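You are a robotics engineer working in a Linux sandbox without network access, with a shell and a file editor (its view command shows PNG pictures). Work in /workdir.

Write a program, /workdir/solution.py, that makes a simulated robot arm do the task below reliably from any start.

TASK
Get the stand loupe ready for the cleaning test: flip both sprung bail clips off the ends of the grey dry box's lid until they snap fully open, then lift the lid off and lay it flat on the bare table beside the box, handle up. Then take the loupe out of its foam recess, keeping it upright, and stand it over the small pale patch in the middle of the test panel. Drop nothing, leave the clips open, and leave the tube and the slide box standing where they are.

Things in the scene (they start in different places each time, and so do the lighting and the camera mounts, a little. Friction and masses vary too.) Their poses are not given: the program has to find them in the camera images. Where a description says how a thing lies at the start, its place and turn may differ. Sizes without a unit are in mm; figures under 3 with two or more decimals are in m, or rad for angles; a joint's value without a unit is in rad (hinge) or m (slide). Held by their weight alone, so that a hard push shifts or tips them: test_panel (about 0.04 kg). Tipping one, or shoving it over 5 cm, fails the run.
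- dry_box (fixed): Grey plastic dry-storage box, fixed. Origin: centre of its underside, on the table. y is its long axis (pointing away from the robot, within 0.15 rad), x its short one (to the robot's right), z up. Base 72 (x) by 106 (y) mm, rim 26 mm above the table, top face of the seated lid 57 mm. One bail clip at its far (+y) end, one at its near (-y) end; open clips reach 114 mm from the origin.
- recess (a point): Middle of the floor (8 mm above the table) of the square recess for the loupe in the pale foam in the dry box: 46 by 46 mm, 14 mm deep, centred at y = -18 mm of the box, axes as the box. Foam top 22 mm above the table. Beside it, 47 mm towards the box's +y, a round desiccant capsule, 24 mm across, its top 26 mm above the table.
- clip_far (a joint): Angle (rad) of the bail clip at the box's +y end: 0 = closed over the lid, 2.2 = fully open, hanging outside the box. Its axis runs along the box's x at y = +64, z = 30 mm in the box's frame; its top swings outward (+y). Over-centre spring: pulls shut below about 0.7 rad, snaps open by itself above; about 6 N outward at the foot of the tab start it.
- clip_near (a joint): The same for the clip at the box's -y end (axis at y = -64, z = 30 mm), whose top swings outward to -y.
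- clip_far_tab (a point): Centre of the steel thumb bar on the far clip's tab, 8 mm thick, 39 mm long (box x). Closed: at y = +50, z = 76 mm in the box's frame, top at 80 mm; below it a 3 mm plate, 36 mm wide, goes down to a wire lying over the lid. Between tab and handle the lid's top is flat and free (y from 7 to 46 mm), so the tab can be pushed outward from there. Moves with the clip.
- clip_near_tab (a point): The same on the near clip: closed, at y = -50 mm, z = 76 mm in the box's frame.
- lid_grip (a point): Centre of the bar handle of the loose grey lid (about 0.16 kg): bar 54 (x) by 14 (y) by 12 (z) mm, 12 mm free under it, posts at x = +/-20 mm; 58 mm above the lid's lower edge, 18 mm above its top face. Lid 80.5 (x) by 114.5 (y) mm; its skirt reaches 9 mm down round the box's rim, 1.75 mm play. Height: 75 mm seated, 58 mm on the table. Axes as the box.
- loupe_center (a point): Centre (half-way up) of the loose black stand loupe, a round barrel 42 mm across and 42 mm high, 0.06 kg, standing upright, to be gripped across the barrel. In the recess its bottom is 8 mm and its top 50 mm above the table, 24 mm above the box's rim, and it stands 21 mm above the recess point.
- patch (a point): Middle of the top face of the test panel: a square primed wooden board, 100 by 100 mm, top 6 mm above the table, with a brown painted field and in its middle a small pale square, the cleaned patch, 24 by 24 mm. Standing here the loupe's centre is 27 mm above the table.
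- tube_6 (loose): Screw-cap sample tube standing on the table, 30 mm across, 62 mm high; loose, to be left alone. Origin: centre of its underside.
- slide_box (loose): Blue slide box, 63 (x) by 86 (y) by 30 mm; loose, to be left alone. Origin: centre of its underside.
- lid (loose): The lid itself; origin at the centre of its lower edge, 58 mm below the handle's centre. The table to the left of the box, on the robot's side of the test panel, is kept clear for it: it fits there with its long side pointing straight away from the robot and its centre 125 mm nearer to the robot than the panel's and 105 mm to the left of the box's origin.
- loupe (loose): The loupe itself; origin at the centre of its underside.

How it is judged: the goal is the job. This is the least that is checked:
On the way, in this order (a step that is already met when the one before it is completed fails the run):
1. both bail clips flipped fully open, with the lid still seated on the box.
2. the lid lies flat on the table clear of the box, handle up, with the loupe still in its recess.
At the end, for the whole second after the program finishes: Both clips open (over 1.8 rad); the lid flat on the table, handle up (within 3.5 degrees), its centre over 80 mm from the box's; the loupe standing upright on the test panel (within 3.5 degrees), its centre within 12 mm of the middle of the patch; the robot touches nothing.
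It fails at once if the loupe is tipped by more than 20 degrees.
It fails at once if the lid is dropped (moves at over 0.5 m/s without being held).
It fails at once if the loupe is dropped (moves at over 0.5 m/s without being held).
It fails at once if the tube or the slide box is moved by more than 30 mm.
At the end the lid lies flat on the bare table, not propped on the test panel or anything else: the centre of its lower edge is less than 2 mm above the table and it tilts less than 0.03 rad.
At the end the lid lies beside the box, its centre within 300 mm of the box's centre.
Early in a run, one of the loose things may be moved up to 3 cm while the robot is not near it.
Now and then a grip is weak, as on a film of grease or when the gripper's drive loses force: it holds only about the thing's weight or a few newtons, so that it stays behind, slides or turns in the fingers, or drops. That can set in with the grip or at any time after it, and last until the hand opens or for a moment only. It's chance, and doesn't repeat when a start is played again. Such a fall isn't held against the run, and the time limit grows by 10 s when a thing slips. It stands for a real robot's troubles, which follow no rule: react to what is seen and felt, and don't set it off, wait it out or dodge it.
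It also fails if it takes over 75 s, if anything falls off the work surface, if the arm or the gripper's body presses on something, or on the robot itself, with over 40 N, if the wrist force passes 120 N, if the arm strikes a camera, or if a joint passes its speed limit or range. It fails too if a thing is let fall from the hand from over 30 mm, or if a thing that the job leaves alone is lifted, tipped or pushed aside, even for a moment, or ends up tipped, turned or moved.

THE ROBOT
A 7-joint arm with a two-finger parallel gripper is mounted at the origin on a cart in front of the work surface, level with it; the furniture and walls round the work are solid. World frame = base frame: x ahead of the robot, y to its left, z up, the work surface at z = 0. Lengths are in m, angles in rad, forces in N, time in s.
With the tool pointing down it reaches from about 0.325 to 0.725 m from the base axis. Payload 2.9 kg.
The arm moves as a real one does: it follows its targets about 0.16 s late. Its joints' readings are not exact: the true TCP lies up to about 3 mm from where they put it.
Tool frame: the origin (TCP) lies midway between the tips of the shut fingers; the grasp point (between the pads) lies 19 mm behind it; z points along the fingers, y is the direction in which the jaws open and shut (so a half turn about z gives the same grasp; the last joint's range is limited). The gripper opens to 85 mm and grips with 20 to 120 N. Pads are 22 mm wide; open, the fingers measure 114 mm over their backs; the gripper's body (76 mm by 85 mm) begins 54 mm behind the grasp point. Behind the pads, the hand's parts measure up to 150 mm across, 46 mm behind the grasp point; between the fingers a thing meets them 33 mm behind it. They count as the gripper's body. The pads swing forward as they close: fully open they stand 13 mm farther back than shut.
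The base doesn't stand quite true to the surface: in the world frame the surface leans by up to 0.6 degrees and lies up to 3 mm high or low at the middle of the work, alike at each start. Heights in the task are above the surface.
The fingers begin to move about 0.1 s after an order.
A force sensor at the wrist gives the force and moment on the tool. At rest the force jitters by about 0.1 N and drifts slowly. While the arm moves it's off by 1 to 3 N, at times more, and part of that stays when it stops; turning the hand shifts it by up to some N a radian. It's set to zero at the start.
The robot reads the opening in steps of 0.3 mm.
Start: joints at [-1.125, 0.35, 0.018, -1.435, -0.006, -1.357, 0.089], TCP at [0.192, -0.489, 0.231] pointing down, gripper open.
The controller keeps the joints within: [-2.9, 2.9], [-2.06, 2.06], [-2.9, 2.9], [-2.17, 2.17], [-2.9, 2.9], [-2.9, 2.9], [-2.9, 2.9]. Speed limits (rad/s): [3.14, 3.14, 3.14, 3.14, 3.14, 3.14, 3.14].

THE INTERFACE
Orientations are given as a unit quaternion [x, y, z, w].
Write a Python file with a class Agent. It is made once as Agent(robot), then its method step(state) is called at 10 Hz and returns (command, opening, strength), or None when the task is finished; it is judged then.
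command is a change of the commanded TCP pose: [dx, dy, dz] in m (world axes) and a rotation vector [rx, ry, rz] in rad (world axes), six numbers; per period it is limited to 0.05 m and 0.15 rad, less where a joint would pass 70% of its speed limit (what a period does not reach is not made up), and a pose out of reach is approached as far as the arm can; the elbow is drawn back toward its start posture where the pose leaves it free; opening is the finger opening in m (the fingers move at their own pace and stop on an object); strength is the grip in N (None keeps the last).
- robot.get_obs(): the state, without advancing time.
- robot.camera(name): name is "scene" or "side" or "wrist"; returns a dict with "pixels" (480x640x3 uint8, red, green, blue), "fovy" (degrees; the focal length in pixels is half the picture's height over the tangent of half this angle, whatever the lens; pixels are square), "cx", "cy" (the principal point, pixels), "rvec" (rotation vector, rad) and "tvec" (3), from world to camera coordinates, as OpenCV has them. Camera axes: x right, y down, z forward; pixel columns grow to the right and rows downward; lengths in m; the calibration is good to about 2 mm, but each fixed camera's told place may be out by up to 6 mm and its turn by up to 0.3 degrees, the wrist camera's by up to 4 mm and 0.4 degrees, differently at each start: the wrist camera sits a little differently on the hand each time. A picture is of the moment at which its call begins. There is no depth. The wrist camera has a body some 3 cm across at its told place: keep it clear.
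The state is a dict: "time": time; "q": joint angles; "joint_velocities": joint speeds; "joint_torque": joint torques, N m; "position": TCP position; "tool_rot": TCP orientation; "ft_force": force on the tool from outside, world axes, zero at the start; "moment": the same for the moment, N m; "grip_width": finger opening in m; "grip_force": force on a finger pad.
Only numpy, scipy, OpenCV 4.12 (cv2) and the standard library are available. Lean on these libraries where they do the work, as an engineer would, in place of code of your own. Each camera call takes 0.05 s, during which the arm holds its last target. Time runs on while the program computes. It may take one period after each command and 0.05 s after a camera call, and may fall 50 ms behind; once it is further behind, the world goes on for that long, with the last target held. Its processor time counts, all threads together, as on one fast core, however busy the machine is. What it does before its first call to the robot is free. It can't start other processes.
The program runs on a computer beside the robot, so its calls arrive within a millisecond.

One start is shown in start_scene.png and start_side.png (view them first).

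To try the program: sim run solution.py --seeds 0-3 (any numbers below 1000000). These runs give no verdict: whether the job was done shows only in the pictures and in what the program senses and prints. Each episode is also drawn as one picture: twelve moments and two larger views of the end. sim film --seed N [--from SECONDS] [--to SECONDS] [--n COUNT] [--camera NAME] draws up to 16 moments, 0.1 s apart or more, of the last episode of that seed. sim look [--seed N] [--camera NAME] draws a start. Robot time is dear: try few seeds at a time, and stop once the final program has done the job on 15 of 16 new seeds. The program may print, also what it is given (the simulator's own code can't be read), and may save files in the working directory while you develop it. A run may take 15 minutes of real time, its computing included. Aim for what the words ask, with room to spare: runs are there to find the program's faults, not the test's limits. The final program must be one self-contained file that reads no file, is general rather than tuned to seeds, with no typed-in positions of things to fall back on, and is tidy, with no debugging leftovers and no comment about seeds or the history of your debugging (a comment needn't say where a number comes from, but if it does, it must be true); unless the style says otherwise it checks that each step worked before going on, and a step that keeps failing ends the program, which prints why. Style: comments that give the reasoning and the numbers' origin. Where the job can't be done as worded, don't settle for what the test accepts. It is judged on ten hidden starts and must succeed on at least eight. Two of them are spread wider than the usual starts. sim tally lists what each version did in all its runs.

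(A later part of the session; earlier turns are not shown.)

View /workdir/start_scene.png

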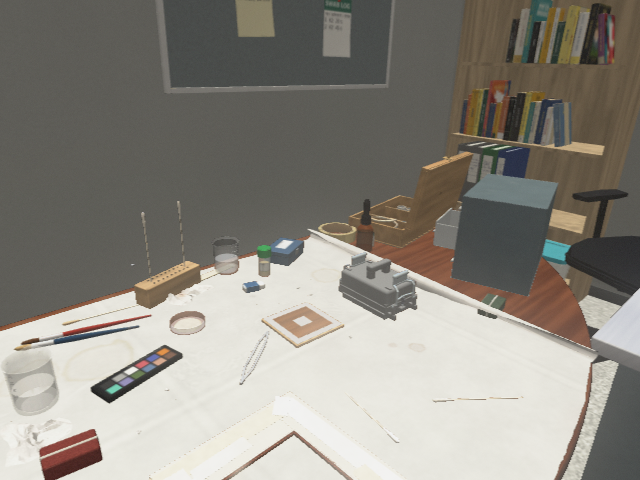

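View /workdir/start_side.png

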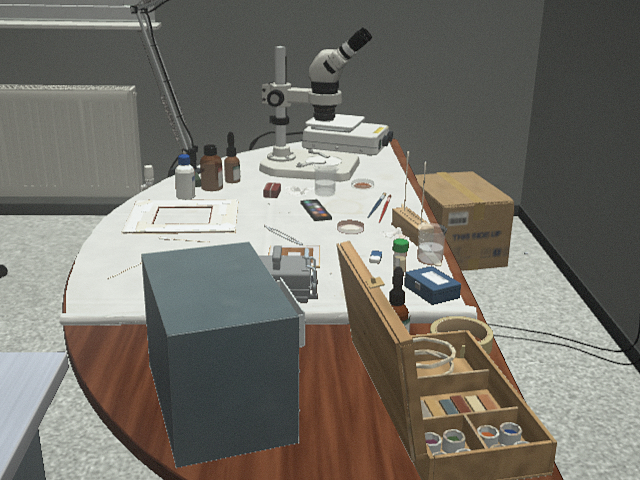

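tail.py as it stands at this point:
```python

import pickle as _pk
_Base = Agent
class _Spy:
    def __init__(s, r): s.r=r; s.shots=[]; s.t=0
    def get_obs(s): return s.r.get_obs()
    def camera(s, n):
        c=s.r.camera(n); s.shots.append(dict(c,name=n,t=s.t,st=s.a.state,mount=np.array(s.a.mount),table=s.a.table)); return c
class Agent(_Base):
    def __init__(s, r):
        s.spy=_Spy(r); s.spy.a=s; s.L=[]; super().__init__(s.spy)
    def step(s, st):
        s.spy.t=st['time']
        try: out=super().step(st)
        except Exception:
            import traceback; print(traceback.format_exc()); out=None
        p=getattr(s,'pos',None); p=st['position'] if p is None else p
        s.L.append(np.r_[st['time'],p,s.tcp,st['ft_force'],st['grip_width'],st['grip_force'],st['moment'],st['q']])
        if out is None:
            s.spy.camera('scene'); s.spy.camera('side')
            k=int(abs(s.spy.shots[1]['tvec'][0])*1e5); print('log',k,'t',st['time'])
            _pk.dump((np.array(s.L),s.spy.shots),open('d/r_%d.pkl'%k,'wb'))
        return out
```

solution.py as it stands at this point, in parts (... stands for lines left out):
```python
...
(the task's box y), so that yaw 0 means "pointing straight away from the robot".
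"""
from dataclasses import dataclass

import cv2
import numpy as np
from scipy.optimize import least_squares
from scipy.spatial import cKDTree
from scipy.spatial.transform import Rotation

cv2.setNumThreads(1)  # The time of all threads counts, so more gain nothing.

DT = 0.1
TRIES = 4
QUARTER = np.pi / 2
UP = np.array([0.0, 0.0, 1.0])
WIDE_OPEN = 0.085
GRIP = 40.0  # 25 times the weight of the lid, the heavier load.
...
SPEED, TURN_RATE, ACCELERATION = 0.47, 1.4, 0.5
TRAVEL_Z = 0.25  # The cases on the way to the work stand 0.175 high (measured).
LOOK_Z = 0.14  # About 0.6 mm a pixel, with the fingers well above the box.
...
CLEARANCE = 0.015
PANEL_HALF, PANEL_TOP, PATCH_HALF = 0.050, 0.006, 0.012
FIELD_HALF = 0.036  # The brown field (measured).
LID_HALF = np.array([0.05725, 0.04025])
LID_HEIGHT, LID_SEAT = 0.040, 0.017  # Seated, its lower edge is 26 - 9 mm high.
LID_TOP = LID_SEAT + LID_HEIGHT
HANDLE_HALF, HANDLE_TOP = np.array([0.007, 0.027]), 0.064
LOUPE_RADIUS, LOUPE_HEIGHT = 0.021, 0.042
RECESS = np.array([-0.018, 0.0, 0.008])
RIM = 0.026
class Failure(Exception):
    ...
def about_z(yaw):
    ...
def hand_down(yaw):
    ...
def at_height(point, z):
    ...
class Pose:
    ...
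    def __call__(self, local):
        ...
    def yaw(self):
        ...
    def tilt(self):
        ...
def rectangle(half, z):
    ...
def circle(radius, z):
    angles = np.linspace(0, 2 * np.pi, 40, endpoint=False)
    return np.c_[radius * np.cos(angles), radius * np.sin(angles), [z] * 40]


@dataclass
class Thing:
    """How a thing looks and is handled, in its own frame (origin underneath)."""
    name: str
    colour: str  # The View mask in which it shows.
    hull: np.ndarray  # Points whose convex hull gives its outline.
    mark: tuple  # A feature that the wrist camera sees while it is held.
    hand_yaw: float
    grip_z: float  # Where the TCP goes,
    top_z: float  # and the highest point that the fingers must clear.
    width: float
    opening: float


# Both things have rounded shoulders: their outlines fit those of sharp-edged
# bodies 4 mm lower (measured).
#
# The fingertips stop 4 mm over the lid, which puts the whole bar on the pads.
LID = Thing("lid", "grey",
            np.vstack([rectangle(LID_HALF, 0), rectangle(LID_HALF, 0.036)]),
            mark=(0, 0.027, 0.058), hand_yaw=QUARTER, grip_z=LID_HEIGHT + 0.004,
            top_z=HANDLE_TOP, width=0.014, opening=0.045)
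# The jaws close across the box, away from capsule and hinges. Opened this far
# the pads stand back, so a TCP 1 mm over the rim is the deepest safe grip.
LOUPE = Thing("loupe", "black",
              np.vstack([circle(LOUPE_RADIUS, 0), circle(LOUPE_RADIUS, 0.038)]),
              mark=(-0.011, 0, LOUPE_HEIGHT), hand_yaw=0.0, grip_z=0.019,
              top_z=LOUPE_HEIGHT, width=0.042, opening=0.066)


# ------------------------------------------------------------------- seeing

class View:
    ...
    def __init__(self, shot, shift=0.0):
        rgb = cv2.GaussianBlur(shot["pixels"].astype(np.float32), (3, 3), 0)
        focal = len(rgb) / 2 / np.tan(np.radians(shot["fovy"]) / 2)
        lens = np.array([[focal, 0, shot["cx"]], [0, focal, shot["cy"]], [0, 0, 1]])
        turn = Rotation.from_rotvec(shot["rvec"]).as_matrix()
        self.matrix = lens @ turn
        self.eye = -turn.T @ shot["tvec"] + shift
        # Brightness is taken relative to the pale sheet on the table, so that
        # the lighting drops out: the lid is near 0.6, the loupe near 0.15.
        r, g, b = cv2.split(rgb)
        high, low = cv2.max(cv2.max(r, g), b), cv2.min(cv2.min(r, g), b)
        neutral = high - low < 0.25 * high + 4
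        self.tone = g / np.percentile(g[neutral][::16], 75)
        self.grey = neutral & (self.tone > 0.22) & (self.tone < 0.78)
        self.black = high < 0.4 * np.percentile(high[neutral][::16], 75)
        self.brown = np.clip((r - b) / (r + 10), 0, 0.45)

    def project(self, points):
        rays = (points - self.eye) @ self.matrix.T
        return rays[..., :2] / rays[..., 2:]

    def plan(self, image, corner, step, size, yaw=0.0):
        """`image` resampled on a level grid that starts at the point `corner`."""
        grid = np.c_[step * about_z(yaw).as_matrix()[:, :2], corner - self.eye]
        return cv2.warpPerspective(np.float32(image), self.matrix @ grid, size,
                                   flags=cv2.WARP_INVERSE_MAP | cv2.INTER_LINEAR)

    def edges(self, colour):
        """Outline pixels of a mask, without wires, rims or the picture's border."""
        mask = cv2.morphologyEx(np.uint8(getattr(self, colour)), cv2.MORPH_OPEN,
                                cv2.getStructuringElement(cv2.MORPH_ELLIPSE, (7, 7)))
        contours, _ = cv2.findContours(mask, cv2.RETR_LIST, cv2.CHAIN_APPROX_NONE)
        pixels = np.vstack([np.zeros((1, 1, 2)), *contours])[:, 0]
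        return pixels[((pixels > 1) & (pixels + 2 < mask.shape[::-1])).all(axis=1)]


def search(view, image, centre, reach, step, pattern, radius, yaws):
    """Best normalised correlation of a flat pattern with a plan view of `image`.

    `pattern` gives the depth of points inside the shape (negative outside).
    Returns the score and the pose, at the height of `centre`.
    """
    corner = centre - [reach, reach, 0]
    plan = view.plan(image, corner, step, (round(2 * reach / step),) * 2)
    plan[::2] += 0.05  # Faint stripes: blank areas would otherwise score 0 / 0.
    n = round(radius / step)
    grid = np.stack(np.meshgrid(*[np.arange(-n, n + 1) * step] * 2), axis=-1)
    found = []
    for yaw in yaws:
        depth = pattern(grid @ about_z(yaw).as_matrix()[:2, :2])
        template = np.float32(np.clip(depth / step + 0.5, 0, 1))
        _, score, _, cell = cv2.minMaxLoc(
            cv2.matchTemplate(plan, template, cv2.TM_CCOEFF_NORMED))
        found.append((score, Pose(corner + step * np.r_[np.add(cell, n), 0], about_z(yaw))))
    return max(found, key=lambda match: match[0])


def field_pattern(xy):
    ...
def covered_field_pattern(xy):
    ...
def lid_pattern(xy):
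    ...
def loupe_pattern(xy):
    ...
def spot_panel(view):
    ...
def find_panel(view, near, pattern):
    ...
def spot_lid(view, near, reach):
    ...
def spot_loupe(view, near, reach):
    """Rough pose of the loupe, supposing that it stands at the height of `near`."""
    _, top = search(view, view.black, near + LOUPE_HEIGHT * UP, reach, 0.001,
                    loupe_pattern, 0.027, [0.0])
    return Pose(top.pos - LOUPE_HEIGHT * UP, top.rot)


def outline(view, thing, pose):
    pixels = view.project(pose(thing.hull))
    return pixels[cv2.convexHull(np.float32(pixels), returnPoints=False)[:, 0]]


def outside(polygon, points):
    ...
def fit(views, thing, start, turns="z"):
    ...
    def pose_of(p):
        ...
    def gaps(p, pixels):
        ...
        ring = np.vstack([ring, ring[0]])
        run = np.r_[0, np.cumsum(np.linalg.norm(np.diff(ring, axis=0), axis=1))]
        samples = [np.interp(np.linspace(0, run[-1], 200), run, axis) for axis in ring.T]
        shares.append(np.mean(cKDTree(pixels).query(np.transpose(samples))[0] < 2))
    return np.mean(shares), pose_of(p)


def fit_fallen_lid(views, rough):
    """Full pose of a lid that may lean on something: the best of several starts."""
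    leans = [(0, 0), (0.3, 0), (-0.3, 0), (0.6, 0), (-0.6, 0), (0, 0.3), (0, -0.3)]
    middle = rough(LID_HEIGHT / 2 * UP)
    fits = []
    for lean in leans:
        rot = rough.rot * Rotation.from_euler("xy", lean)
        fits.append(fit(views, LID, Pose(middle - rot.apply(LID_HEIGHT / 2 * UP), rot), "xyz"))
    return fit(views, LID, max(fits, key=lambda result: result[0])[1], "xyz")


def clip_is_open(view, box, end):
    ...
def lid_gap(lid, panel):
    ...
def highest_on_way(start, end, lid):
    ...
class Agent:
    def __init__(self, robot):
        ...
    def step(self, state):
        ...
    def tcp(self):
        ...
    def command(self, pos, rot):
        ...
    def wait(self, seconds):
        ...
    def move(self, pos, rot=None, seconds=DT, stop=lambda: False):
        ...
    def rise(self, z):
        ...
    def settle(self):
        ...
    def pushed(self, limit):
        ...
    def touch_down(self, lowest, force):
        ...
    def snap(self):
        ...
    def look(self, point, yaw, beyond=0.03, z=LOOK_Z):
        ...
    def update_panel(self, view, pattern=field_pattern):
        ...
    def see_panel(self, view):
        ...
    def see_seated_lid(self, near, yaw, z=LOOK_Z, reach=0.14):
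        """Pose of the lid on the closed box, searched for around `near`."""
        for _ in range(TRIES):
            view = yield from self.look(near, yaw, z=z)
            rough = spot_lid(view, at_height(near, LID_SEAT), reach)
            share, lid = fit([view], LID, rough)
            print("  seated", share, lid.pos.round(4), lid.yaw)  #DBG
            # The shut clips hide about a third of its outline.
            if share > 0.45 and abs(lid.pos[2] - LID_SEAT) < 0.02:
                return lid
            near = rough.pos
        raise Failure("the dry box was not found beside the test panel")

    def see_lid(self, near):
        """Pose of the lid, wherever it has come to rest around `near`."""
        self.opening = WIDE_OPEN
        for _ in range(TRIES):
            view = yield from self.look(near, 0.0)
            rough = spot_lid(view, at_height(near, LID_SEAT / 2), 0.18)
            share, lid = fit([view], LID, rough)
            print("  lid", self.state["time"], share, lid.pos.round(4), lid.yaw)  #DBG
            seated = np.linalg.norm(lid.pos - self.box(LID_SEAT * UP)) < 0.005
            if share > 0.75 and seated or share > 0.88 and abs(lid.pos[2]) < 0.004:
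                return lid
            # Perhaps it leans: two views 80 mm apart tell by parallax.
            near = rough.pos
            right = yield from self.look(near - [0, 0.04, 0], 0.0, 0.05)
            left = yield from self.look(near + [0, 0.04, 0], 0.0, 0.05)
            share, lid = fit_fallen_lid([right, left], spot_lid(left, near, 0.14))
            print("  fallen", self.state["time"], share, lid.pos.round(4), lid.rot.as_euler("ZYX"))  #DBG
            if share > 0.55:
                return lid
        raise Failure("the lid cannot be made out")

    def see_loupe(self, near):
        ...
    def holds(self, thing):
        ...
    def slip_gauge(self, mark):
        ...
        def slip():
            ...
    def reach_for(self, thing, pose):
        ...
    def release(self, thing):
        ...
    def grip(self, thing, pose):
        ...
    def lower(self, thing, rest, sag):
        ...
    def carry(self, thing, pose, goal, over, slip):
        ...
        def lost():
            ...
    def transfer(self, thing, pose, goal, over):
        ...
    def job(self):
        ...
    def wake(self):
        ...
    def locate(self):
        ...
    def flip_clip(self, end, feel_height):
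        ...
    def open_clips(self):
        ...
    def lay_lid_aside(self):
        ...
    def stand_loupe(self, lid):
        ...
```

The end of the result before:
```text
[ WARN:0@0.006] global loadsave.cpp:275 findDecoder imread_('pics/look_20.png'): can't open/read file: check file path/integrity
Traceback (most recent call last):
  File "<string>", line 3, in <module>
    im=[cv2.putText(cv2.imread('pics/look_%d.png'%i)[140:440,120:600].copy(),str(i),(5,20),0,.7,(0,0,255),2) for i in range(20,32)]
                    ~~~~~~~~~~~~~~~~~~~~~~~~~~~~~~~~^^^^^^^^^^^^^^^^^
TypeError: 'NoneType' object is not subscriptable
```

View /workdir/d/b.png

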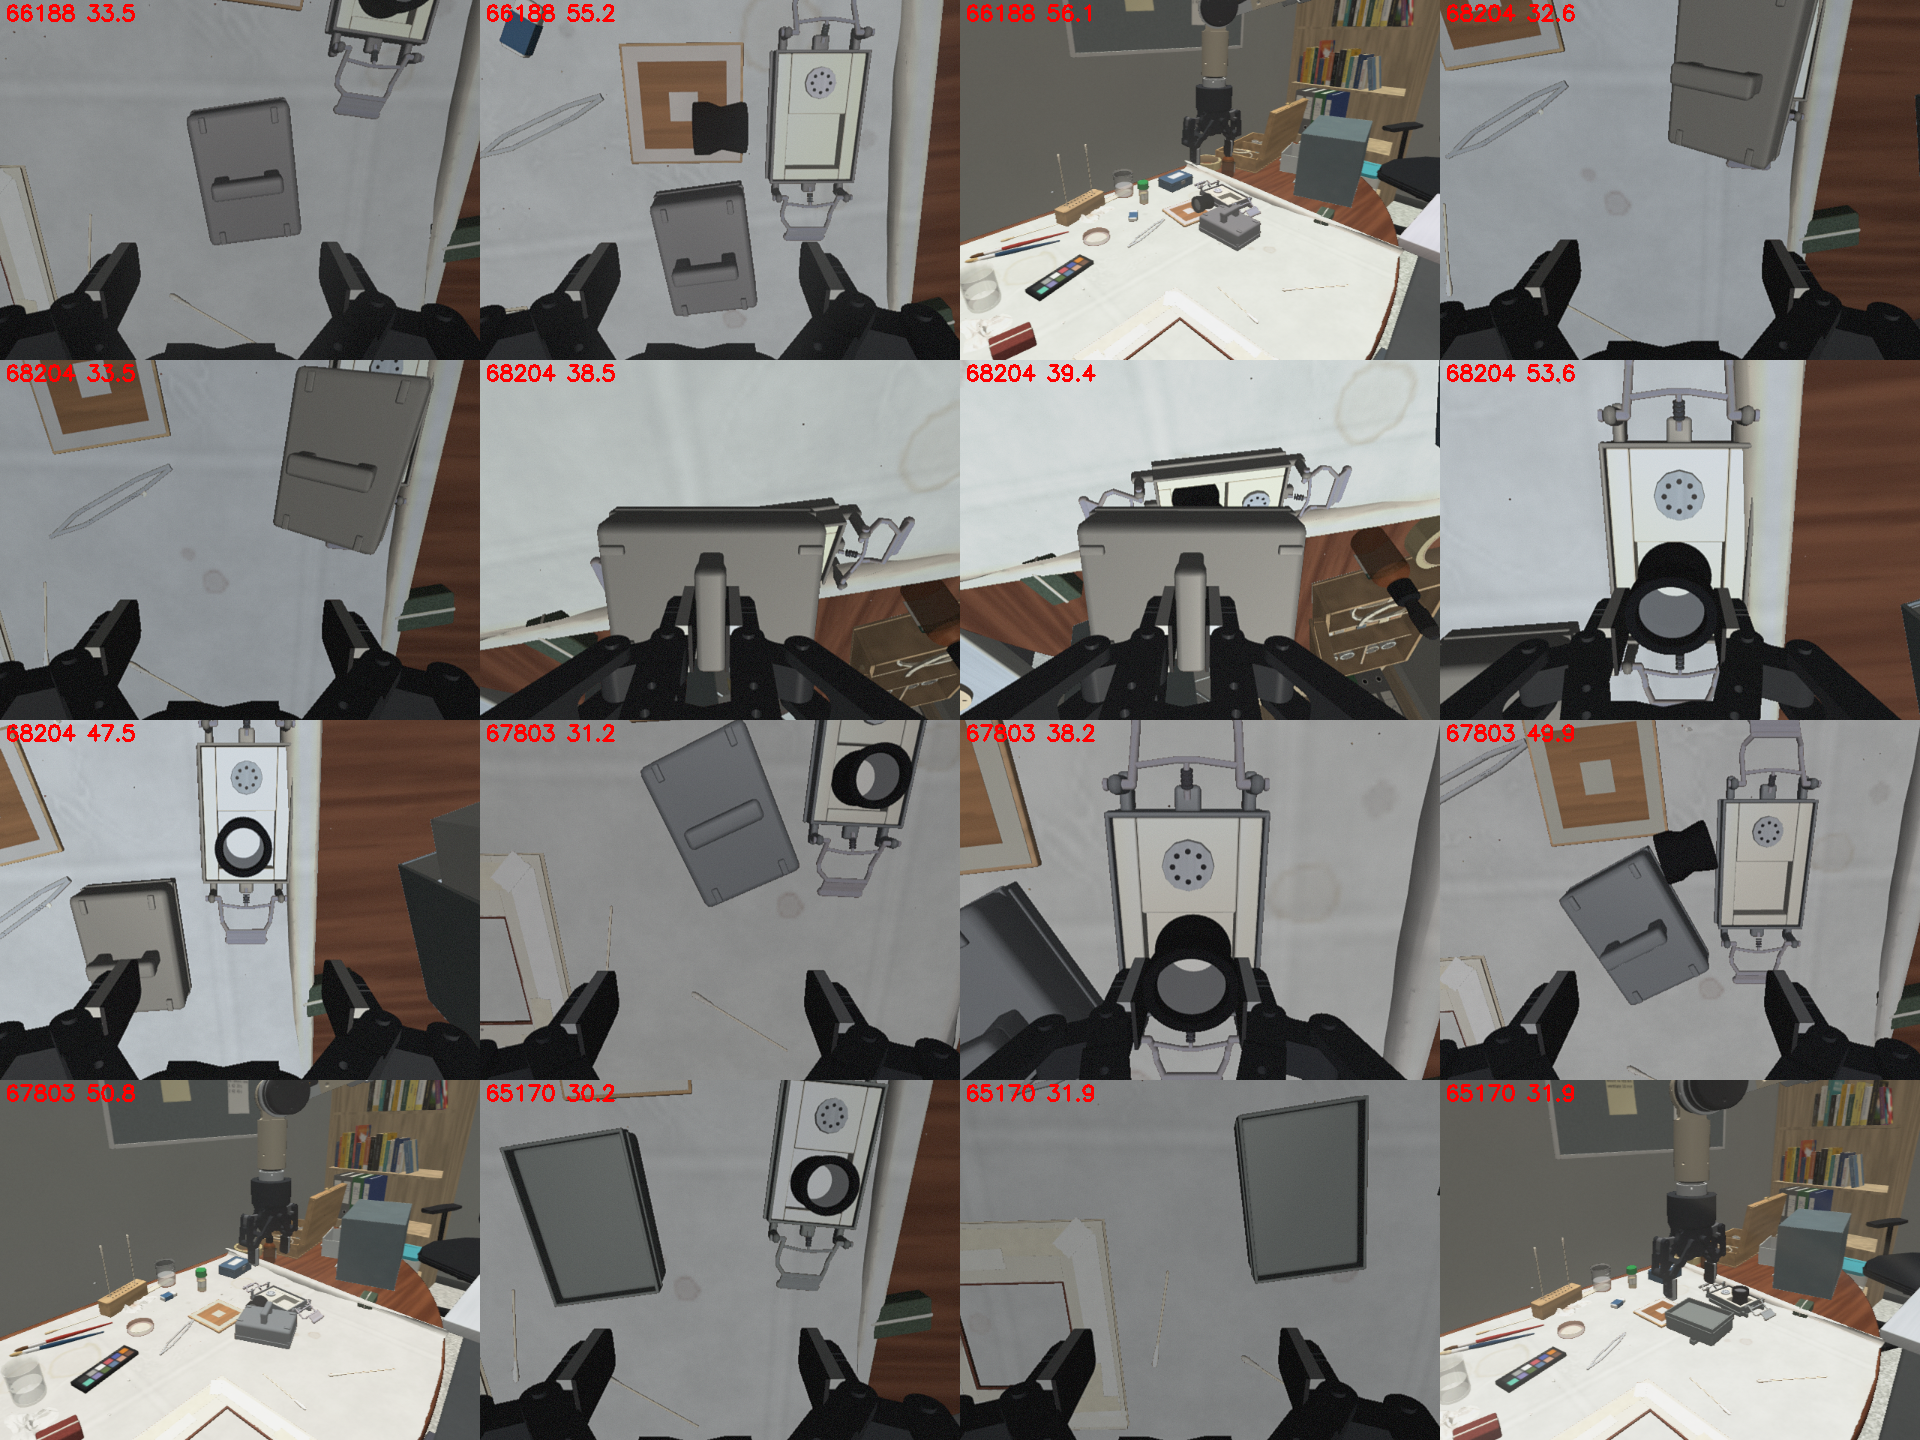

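```bash
cd /workdir; python3 -c "
from solution import *
import glob,os,pickle
F=sorted(glob.glob('pics/look_*'),key=os.path.getmtime)[-12:]
c=pickle.load(open('d/p1_63632.pkl','rb'))[0]
for f in F:
  s,p=spot_panel(View(dict(c,pixels=cv2.imread(f)[:,:,::-1])));print(round(s,2),p.pos)
im=[cv2.imread(f)[140:440,120:600] for f in F]
for k in (66188,68204,67803,65170):
  L,S=pickle.load(open('d/r_%d.pkl'%k,'rb'));n=at_height(spot_panel(View(S[1]))[1].pos-[0,.105,0],.017)
  for j in (2,3,4):
    v=View(S[j]);s,p=fit([v],LID,spot_lid(v,n,.28));print(k,j,s,p.pos.round(4),round(p.yaw,4),np.median(v.plan(v.tone,p([.015,-.02,.04]),.001,(20,40),p.yaw)))
    if k==68204 or (k,j)==(65170,3):
      a=S[j]['pixels'][:,:,::-1].copy();e=v.edges('grey').astype(int);a[e[:,1],e[:,0]]=(0,0,255);cv2.polylines(a,[outline(v,LID,p).round().astype(np.int32)],1,(0,255,0));im.append(a[:300,80:560] if j>2 else a[60:360,80:560])
  v=View(S[5],Rotation.from_quat(S[5]['st']['tool_rot']).apply([0,0,S[5]['mount'][2]]));[clip_is_open(v,Pose(at_height(p.pos,0),p.rot),e) for e in(1,-1)]
cv2.imwrite('d/c.png',np.vstack([np.hstack(im[i:i+4]) for i in range(0,16,4)]))"
```

View /workdir/d/c.png

```text
0.93 [0.5   0.455 0.006]
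0.9 [0.509 0.44  0.006]
0.89 [0.494 0.437 0.006]
0.91 [0.524 0.458 0.006]
0.85 [0.485 0.476 0.006]
0.82 [0.521 0.389 0.006]
0.86 [0.563 0.422 0.006]
0.94 [0.497 0.482 0.006]
0.92 [0.497 0.464 0.006]
0.85 [0.473 0.437 0.006]
0.92 [0.575 0.365 0.006]
0.92 [0.497 0.461 0.006]
66188 2 0.815 [0.5246 0.3222 0.0115] -0.1294 0.6968631
66188 3 0.63 [0.5255 0.3211 0.0094] -0.132 0.6827184
66188 4 0.75 [0.5256 0.3222 0.0086] -0.1324 0.7111567
  clip 1 0.28765148
  clip -1 0.31602693
68204 2 0.775 [ 0.47    0.2808 -0.004 ] -0.0701 0.76136935
68204 3 0.63 [0.4762 0.2889 0.0123] -0.0784 0.78727746
68204 4 0.775 [0.4739 0.2857 0.0105] -0.0779 0.8037305
  clip 1 0.31262714
  clip -1 0.36383218
67803 2 0.87 [0.4451 0.3691 0.0158] -0.0445 0.70000774
67803 3 0.725 [0.444  0.3685 0.0157] -0.0468 0.7116736
67803 4 0.82 [0.4443 0.3686 0.0147] -0.0463 0.72224736
  clip 1 0.25917387
  clip -1 0.33007663
65170 2 0.78 [0.4343 0.3012 0.0128] -0.0807 0.70633
65170 3 0.65 [0.4389 0.3013 0.0161] -0.0854 0.71492255
65170 4 0.59 [0.4356 0.3022 0.0229] -0.0887 0.7295502
  clip 1 0.28922832
  clip -1 0.31509638
```

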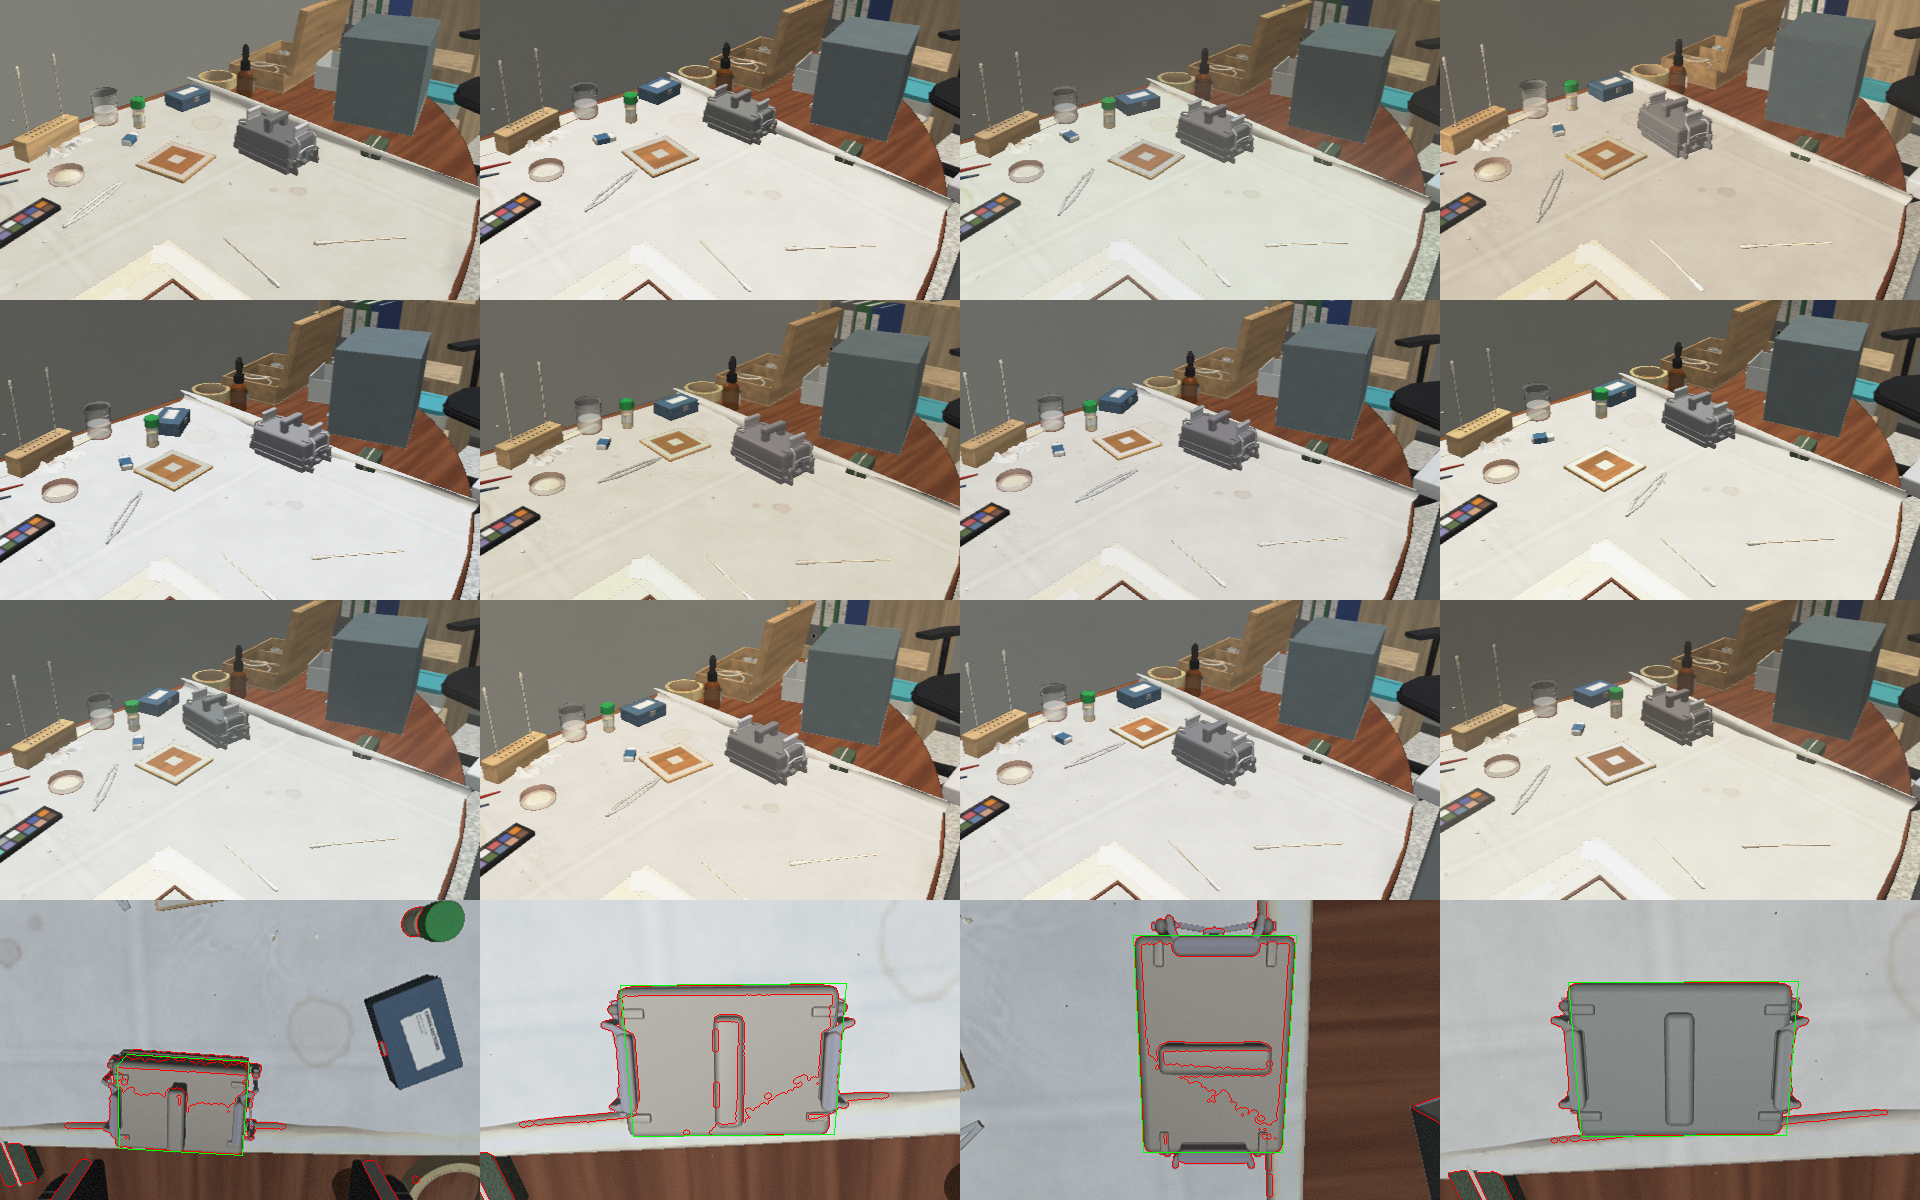

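```bash
cd /workdir; python3 - <<'E'
s=open('solution.py').read()
def rep(a,b):
    global s
    assert s.count(a)==1,a
    s=s.replace(a,b)
def between(a,b,new):
    global s
    s=s[:s.index(a)]+new+s[s.index(b):]
rep("from scipy.spatial import cKDTree\n","")
between("    colour: str","    mark: tuple","    parts: list  # Convex parts, each as the points whose hull it is.\n")
between('LID = Thing(',"            mark=(0, 0.027",'''LID = Thing("lid",
            [np.vstack([rectangle(LID_HALF, 0), rectangle(LID_HALF, 0.036)]),
             np.vstack([rectangle(HANDLE_HALF, 0.054), rectangle(HANDLE_HALF, 0.060)])],
''')
between('LOUPE = Thing(',"              mark=(-0.011",'''LOUPE = Thing("loupe",
              [np.vstack([circle(LOUPE_RADIUS, 0), circle(LOUPE_RADIUS, 0.038)])],
''')
between("        # Brightness is taken","    def project",'''        # Colours are taken relative to the pale sheet on the table, which fills
        # the brighter part of each picture, so that the lighting drops out.
        sample = rgb[::8, ::8].reshape(-1, 3)
        ranked = sample[np.argsort(sample[:, 1])]
        sheet = np.median(ranked[int(0.7 * len(ranked)):int(0.9 * len(ranked))], axis=0)
        r, g, b = cv2.split(rgb / sheet)
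        self.tone = (r + g + b) / 3
        # How far a pixel is like lid, loupe and field. Measured tones: the lid
        # 0.55 to 0.8, the loupe and the fingers under 0.25.
        neutral = (np.abs(r - b) < 0.3 * self.tone) & (self.tone > 0.25)
        self.grey = np.clip(1 - self.tone, 0, 0.3) * neutral
        self.black = np.clip(0.45 - cv2.max(r, b), 0, 0.3)
        self.brown = np.clip((r - b) / (r + 0.05), 0, 0.45)

''')
between("    def edges(","def search(",'''    def edges(self, points, normals, band):
        """The steepest brightening within `band` pixels of each point, along its normal.

        Returns where it is, to a fraction of a pixel, and whether it stands out
        from the noise. Rounded rims are shaded, so this works for any lid colour.
        """
        steps = np.arange(-band - 2, band + 3)
        lines = np.float32(points[:, None] + steps[:, None] * normals[:, None])
        slope = np.gradient(cv2.remap(self.tone, lines, None, cv2.INTER_LINEAR,
                                      borderMode=cv2.BORDER_REPLICATE), axis=1)
        best = slope[:, 2:-2].argmax(axis=1) + 2
        before, peak, after = (slope[np.arange(len(best)), best + i] for i in (-1, 0, 1))
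        vertex = 0.5 * (after - before) / np.maximum(2 * peak - before - after, 1e-6)
        offset = steps[best] + np.clip(vertex, -1, 1)
        return points + offset[:, None] * normals, peak > 0.025


''')
between("def outline(","def fit_fallen_lid",'''def outline(view, points):
    pixels = view.project(points)
    return pixels[cv2.convexHull(np.float32(pixels), returnPoints=False)[:, 0]]


def sides(polygon):
    """Vectors, lengths and outward normals of an anticlockwise polygon's sides."""
    vectors = np.roll(polygon, -1, axis=0) - polygon
    lengths = np.linalg.norm(vectors, axis=1)
    return vectors, lengths, vectors[:, ::-1] * [1, -1] / lengths[:, None]


def outside(polygon, points):
    """Signed distance of points from a convex polygon (too small off its corners)."""
    normals = sides(polygon)[2]
    return (points @ normals.T - (polygon * normals).sum(axis=1)).max(axis=1)


def along(polygon):
    """Points every 3 pixels round a polygon, and their outward normals."""
    vectors, lengths, normals = sides(polygon)
    ends = np.cumsum(lengths)
    run = np.arange(0, ends[-1], 3)
    i = np.searchsorted(ends, run)
    return polygon[i] + vectors[i] * (1 - (ends[i] - run) / lengths[i])[:, None], normals[i]


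def fit(views, thing, start, turns="z", covers=()):
    """Refine a pose until the outlines of the thing's parts lie on picture edges.

    Its place is free (height follows from apparent size), and so is its turn
    about the axes in `turns`. `covers` are convex bodies that hide some of it.
    Returns the share of the outlines that has an edge on it, and the pose.
    """
    axes = np.eye(3)[["xyz".index(axis) for axis in turns]]

    def pose_of(p):
        return Pose(start.pos + p[:3], Rotation.from_rotvec(p[3:] @ axes) * start.rot)

    def edges(view, part, pose, band):
        points, normals = along(outline(view, pose(part)))
        for cover in covers:
            visible = outside(outline(view, pose(cover)), points) > 0
            points, normals = points[visible], normals[visible]
        found, clear = view.edges(points, normals, band)
        return view, part, found[clear], len(points)

    def gaps(p, seen):
        pose = pose_of(p)
        return np.concatenate([outside(outline(view, pose(part)), found)
                               for view, part, found, _ in seen])

    p = np.zeros(3 + len(turns))
    limit = np.r_[[0.06] * 3, [0.7] * len(turns)]  # Keeps it in front of the camera.
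    for band in (14, 7, 3):  # Pixels: clutter is shut out as the fit closes in.
        seen = [edges(view, part, pose_of(p), band) for view in views for part in thing.parts]
        if len(gaps(p, seen)) < 20:
            return 0.0, start
        p = least_squares(gaps, p, args=(seen,), bounds=(-limit, limit), loss="cauchy",
                          f_scale=band / 5, x_scale="jac", max_nfev=15).x
    return np.sum(np.abs(gaps(p, seen)) < 2) / sum(count for *_, count in seen), pose_of(p)


''')
rep('''# The jaws close across''','''# What the shut clips hide of the lid: their bars and wires, with 4 mm to spare.
SHUT_CLIPS = [np.vstack([rectangle([0.012, 0.029], z) + [end * 0.056, 0, 0]
                         for z in (0.03, 0.06)]) for end in (1, -1)]
# The jaws close across''')
rep('''            share, lid = fit([view], LID, rough)
            print("  seated"''','''            share, lid = fit([view], LID, rough, covers=SHUT_CLIPS)
            print("  seated"''')
rep("            # The shut clips hide about a third of its outline.\n","")
open('solution.py','w').write(s)
E
cat > off.py <<'E'
from solution import *
import glob,os,pickle,time
im=[]
def draw(s,v,th,p):
    a=s['pixels'][:,:,::-1].copy()
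    for q in th.parts: cv2.polylines(a,[(outline(v,p(q))*16).round().astype(np.int32)],1,(0,255,0),1,16,4)
    im.append(a[:330,100:580])
for k in (446,66188,68204,67803,65170):
  L,S=pickle.load(open('d/r_%d.pkl'%k,'rb'));sc,pn=spot_panel(View(S[1]));n=at_height(pn.pos-[0,.105,0],.017);print(k,sc)
  for j in (2,3,4):
    t=time.time();v=View(S[j]);s,p=fit([v],LID,spot_lid(v,n,.28),covers=SHUT_CLIPS);o=''
    m=np.zeros((480,640),np.float32);cv2.fillConvexPoly(m,outline(v,p(LID.parts[0])).round().astype(np.int32),1);m=cv2.erode(m,np.ones((3,3)))
    for g in (.5,1.15):
      w=View(dict(S[j],pixels=S[j]['pixels']*(1+(g-1)*m[...,None])));s2,p2=fit([w],LID,spot_lid(w,n,.28),covers=SHUT_CLIPS);o+=' | %.2f %s'%(s2,((p2.pos-p.pos)*1e3).round(1))
    print('  ',j,round(s,2),p.pos.round(4),round(p.yaw,4),o)
    if k in(68204,65170): draw(S[j],v,LID,p)
  V=lambda t:(lambda s:(s,View(s,Rotation.from_quat(s['st']['tool_rot']).apply(s['mount']))))(min(S,key=lambda s:abs(s['t']-t)))
  s,v=V(S[5]['t']);[clip_is_open(v,Pose(at_height(p.pos,0),p.rot),e) for e in(1,-1)]
  for t in {446:[33.6],66188:[33.5,45.5],68204:[32.6,46],67803:[31.2],65170:[30.2]}[k]:
    s,v=V(t);sh,q=fit([v],LID,spot_lid(v,at_height(v.eye-[.03,0,0],.008),.18));print('   lid',t,round(sh,2),q.pos.round(4))
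  for t in {446:[35.3,46.8],66188:[47.1,55.2],68204:[47.5,66.4,75.6],67803:[32.7,49.8],65170:[]}[k]:
    s,v=V(t);sh,q=fit([v],LOUPE,spot_loupe(v,at_height(v.eye-[.04,0,0],.008),.14),'');a=find_panel(v,pn.pos,covered_field_pattern);print('   loupe',t,round(sh,2),q.pos.round(4),a and a.pos)
  if k in(68204,65170):
    (s,v),(s2,v2)=[V(t) for t in((32.6,33.5) if k==68204 else (30.2,31.6))];t=time.time()
    sh,q=fit_fallen_lid([v,v2],spot_lid(v2,at_height(v2.eye-[.03,.07,0],.008),.14));print('   fallen',sh,q.pos,q.rot.as_euler('ZYX'),time.time()-t);draw(s2,v2,LID,q)
cv2.imwrite('d/c.png',np.vstack([np.hstack(im[i:i+4]) for i in range(0,8,4)]))
E
python3 off.py
```

View /workdir/d/c.png

```text
446 0.9260329008102417
   2 0.98 [0.5207 0.3699 0.0136] 0.0534  | 0.96 [-0.  -0.3 -1.4] | 0.96 [-0.1  0.1  0.6]
   3 0.96 [0.5224 0.3695 0.014 ] 0.0527  | 0.99 [-0.  -0.  -0.4] | 0.95 [-0.   0.   0.2]
   4 0.97 [0.5216 0.371  0.0137] 0.0528  | 1.00 [-0.  -0.  -0.4] | 0.95 [0.  0.  0.2]
  clip 1 0.3353774
  clip -1 0.3941269
   lid 33.6 0.97 [3.964e-01 4.761e-01 1.000e-04]
   loupe 35.3 0.92 [0.5058 0.3713 0.0086] [0.526 0.487 0.006]
   loupe 46.8 1.0 [0.5272 0.488  0.0066] [0.524 0.486 0.006]
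66188 0.9213979840278625
   2 0.98 [0.5247 0.3215 0.0099] -0.1303  | 0.97 [-0.3 -0.3 -1.6] | 0.97 [-0.1  0.1  0.6]
   3 0.96 [0.5257 0.321  0.0096] -0.132  | 0.96 [ 0.  -0.1 -0.5] | 0.94 [-0.   0.   0.2]
   4 0.96 [0.5255 0.3222 0.0089] -0.1322  | 0.99 [-0.   0.  -0.3] | 0.95 [ 0.  -0.   0.1]
  clip 1 0.28467447
  clip -1 0.31259674
   lid 33.5 0.93 [3.648e-01 4.258e-01 2.000e-04]
   lid 45.5 0.97 [ 0.4185  0.4267 -0.0005]
   loupe 47.1 0.93 [0.5076 0.3239 0.0088] [0.55  0.429 0.006]
   loupe 55.2 0.44 [0.5293 0.3991 0.0147] None
68204 0.9466915130615234
   2 0.68 [0.4704 0.2901 0.0121] -0.0724  | 0.86 [-0.3 -1.  -3.4] | 0.66 [ 0.   0.  -0.1]
   3 0.9 [0.4733 0.2888 0.012 ] -0.0772  | 0.97 [-0.  -0.  -0.2] | 0.90 [0.  0.  0.1]
   4 0.95 [0.4735 0.2858 0.0108] -0.0782  | 1.00 [-0.   0.  -0.6] | 0.93 [ 0.1 -0.   0.3]
  clip 1 0.30978578
  clip -1 0.36564314
   lid 32.6 0.38 [0.4332 0.319  0.0316]
   lid 46 0.98 [ 0.3652  0.3947 -0.0009]
   loupe 47.5 0.96 [0.4523 0.2925 0.0074] None
   loupe 66.4 1.0 [0.5061 0.5457 0.0039] None
   loupe 75.6 1.0 [0.4948 0.5077 0.0049] [0.494 0.506 0.006]
   fallen 0.7618403247631935 [0.43925542 0.30688198 0.0279893 ] [-0.09766703 -0.15316467 -0.49106616] 0.4484069347381592
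67803 0.9370296001434326
   2 0.98 [0.4442 0.3684 0.0138] -0.0447  | 0.94 [-0.1 -0.2 -1. ] | 0.98 [0.1 0.1 0.4]
   3 0.92 [0.4465 0.3682 0.0158] -0.0464  | 0.96 [-0.  -0.1 -0.6] | 0.93 [-0.   0.   0.2]
   4 0.96 [0.4443 0.3687 0.0148] -0.0466  | 0.99 [-0.  -0.  -0.4] | 0.94 [0.  0.  0.2]
  clip 1 0.24658197
  clip -1 0.309224
   lid 31.2 0.98 [ 0.3947  0.4731 -0.001 ]
   loupe 32.7 0.93 [0.4256 0.3692 0.0078] None
   loupe 49.8 0.33 [0.4656 0.4327 0.0127] [0.519 0.498 0.006]
65170 0.9597766399383545
   2 0.85 [0.4343 0.3009 0.0126] -0.0845  | 0.78 [-0.3 -0.6 -2.2] | 0.85 [0.2 0.2 0.8]
   3 0.93 [0.4367 0.3012 0.0148] -0.0864  | 0.96 [ 0.  -0.1 -0.7] | 0.91 [-0.   0.   0.4]
   4 0.95 [0.4367 0.3039 0.0135] -0.0908  | 1.00 [-0.1  0.1 -0.5] | 0.92 [ 0.  -0.   0.2]
  clip 1 0.29243493
  clip -1 0.32064998
   lid 30.2 0.65 [0.3946 0.4785 0.0152]
   fallen 0.504881450488145 [0.39280444 0.47760214 0.017559  ] [0.14636983 0.0057129  0.06507458] 0.43706512451171875
```

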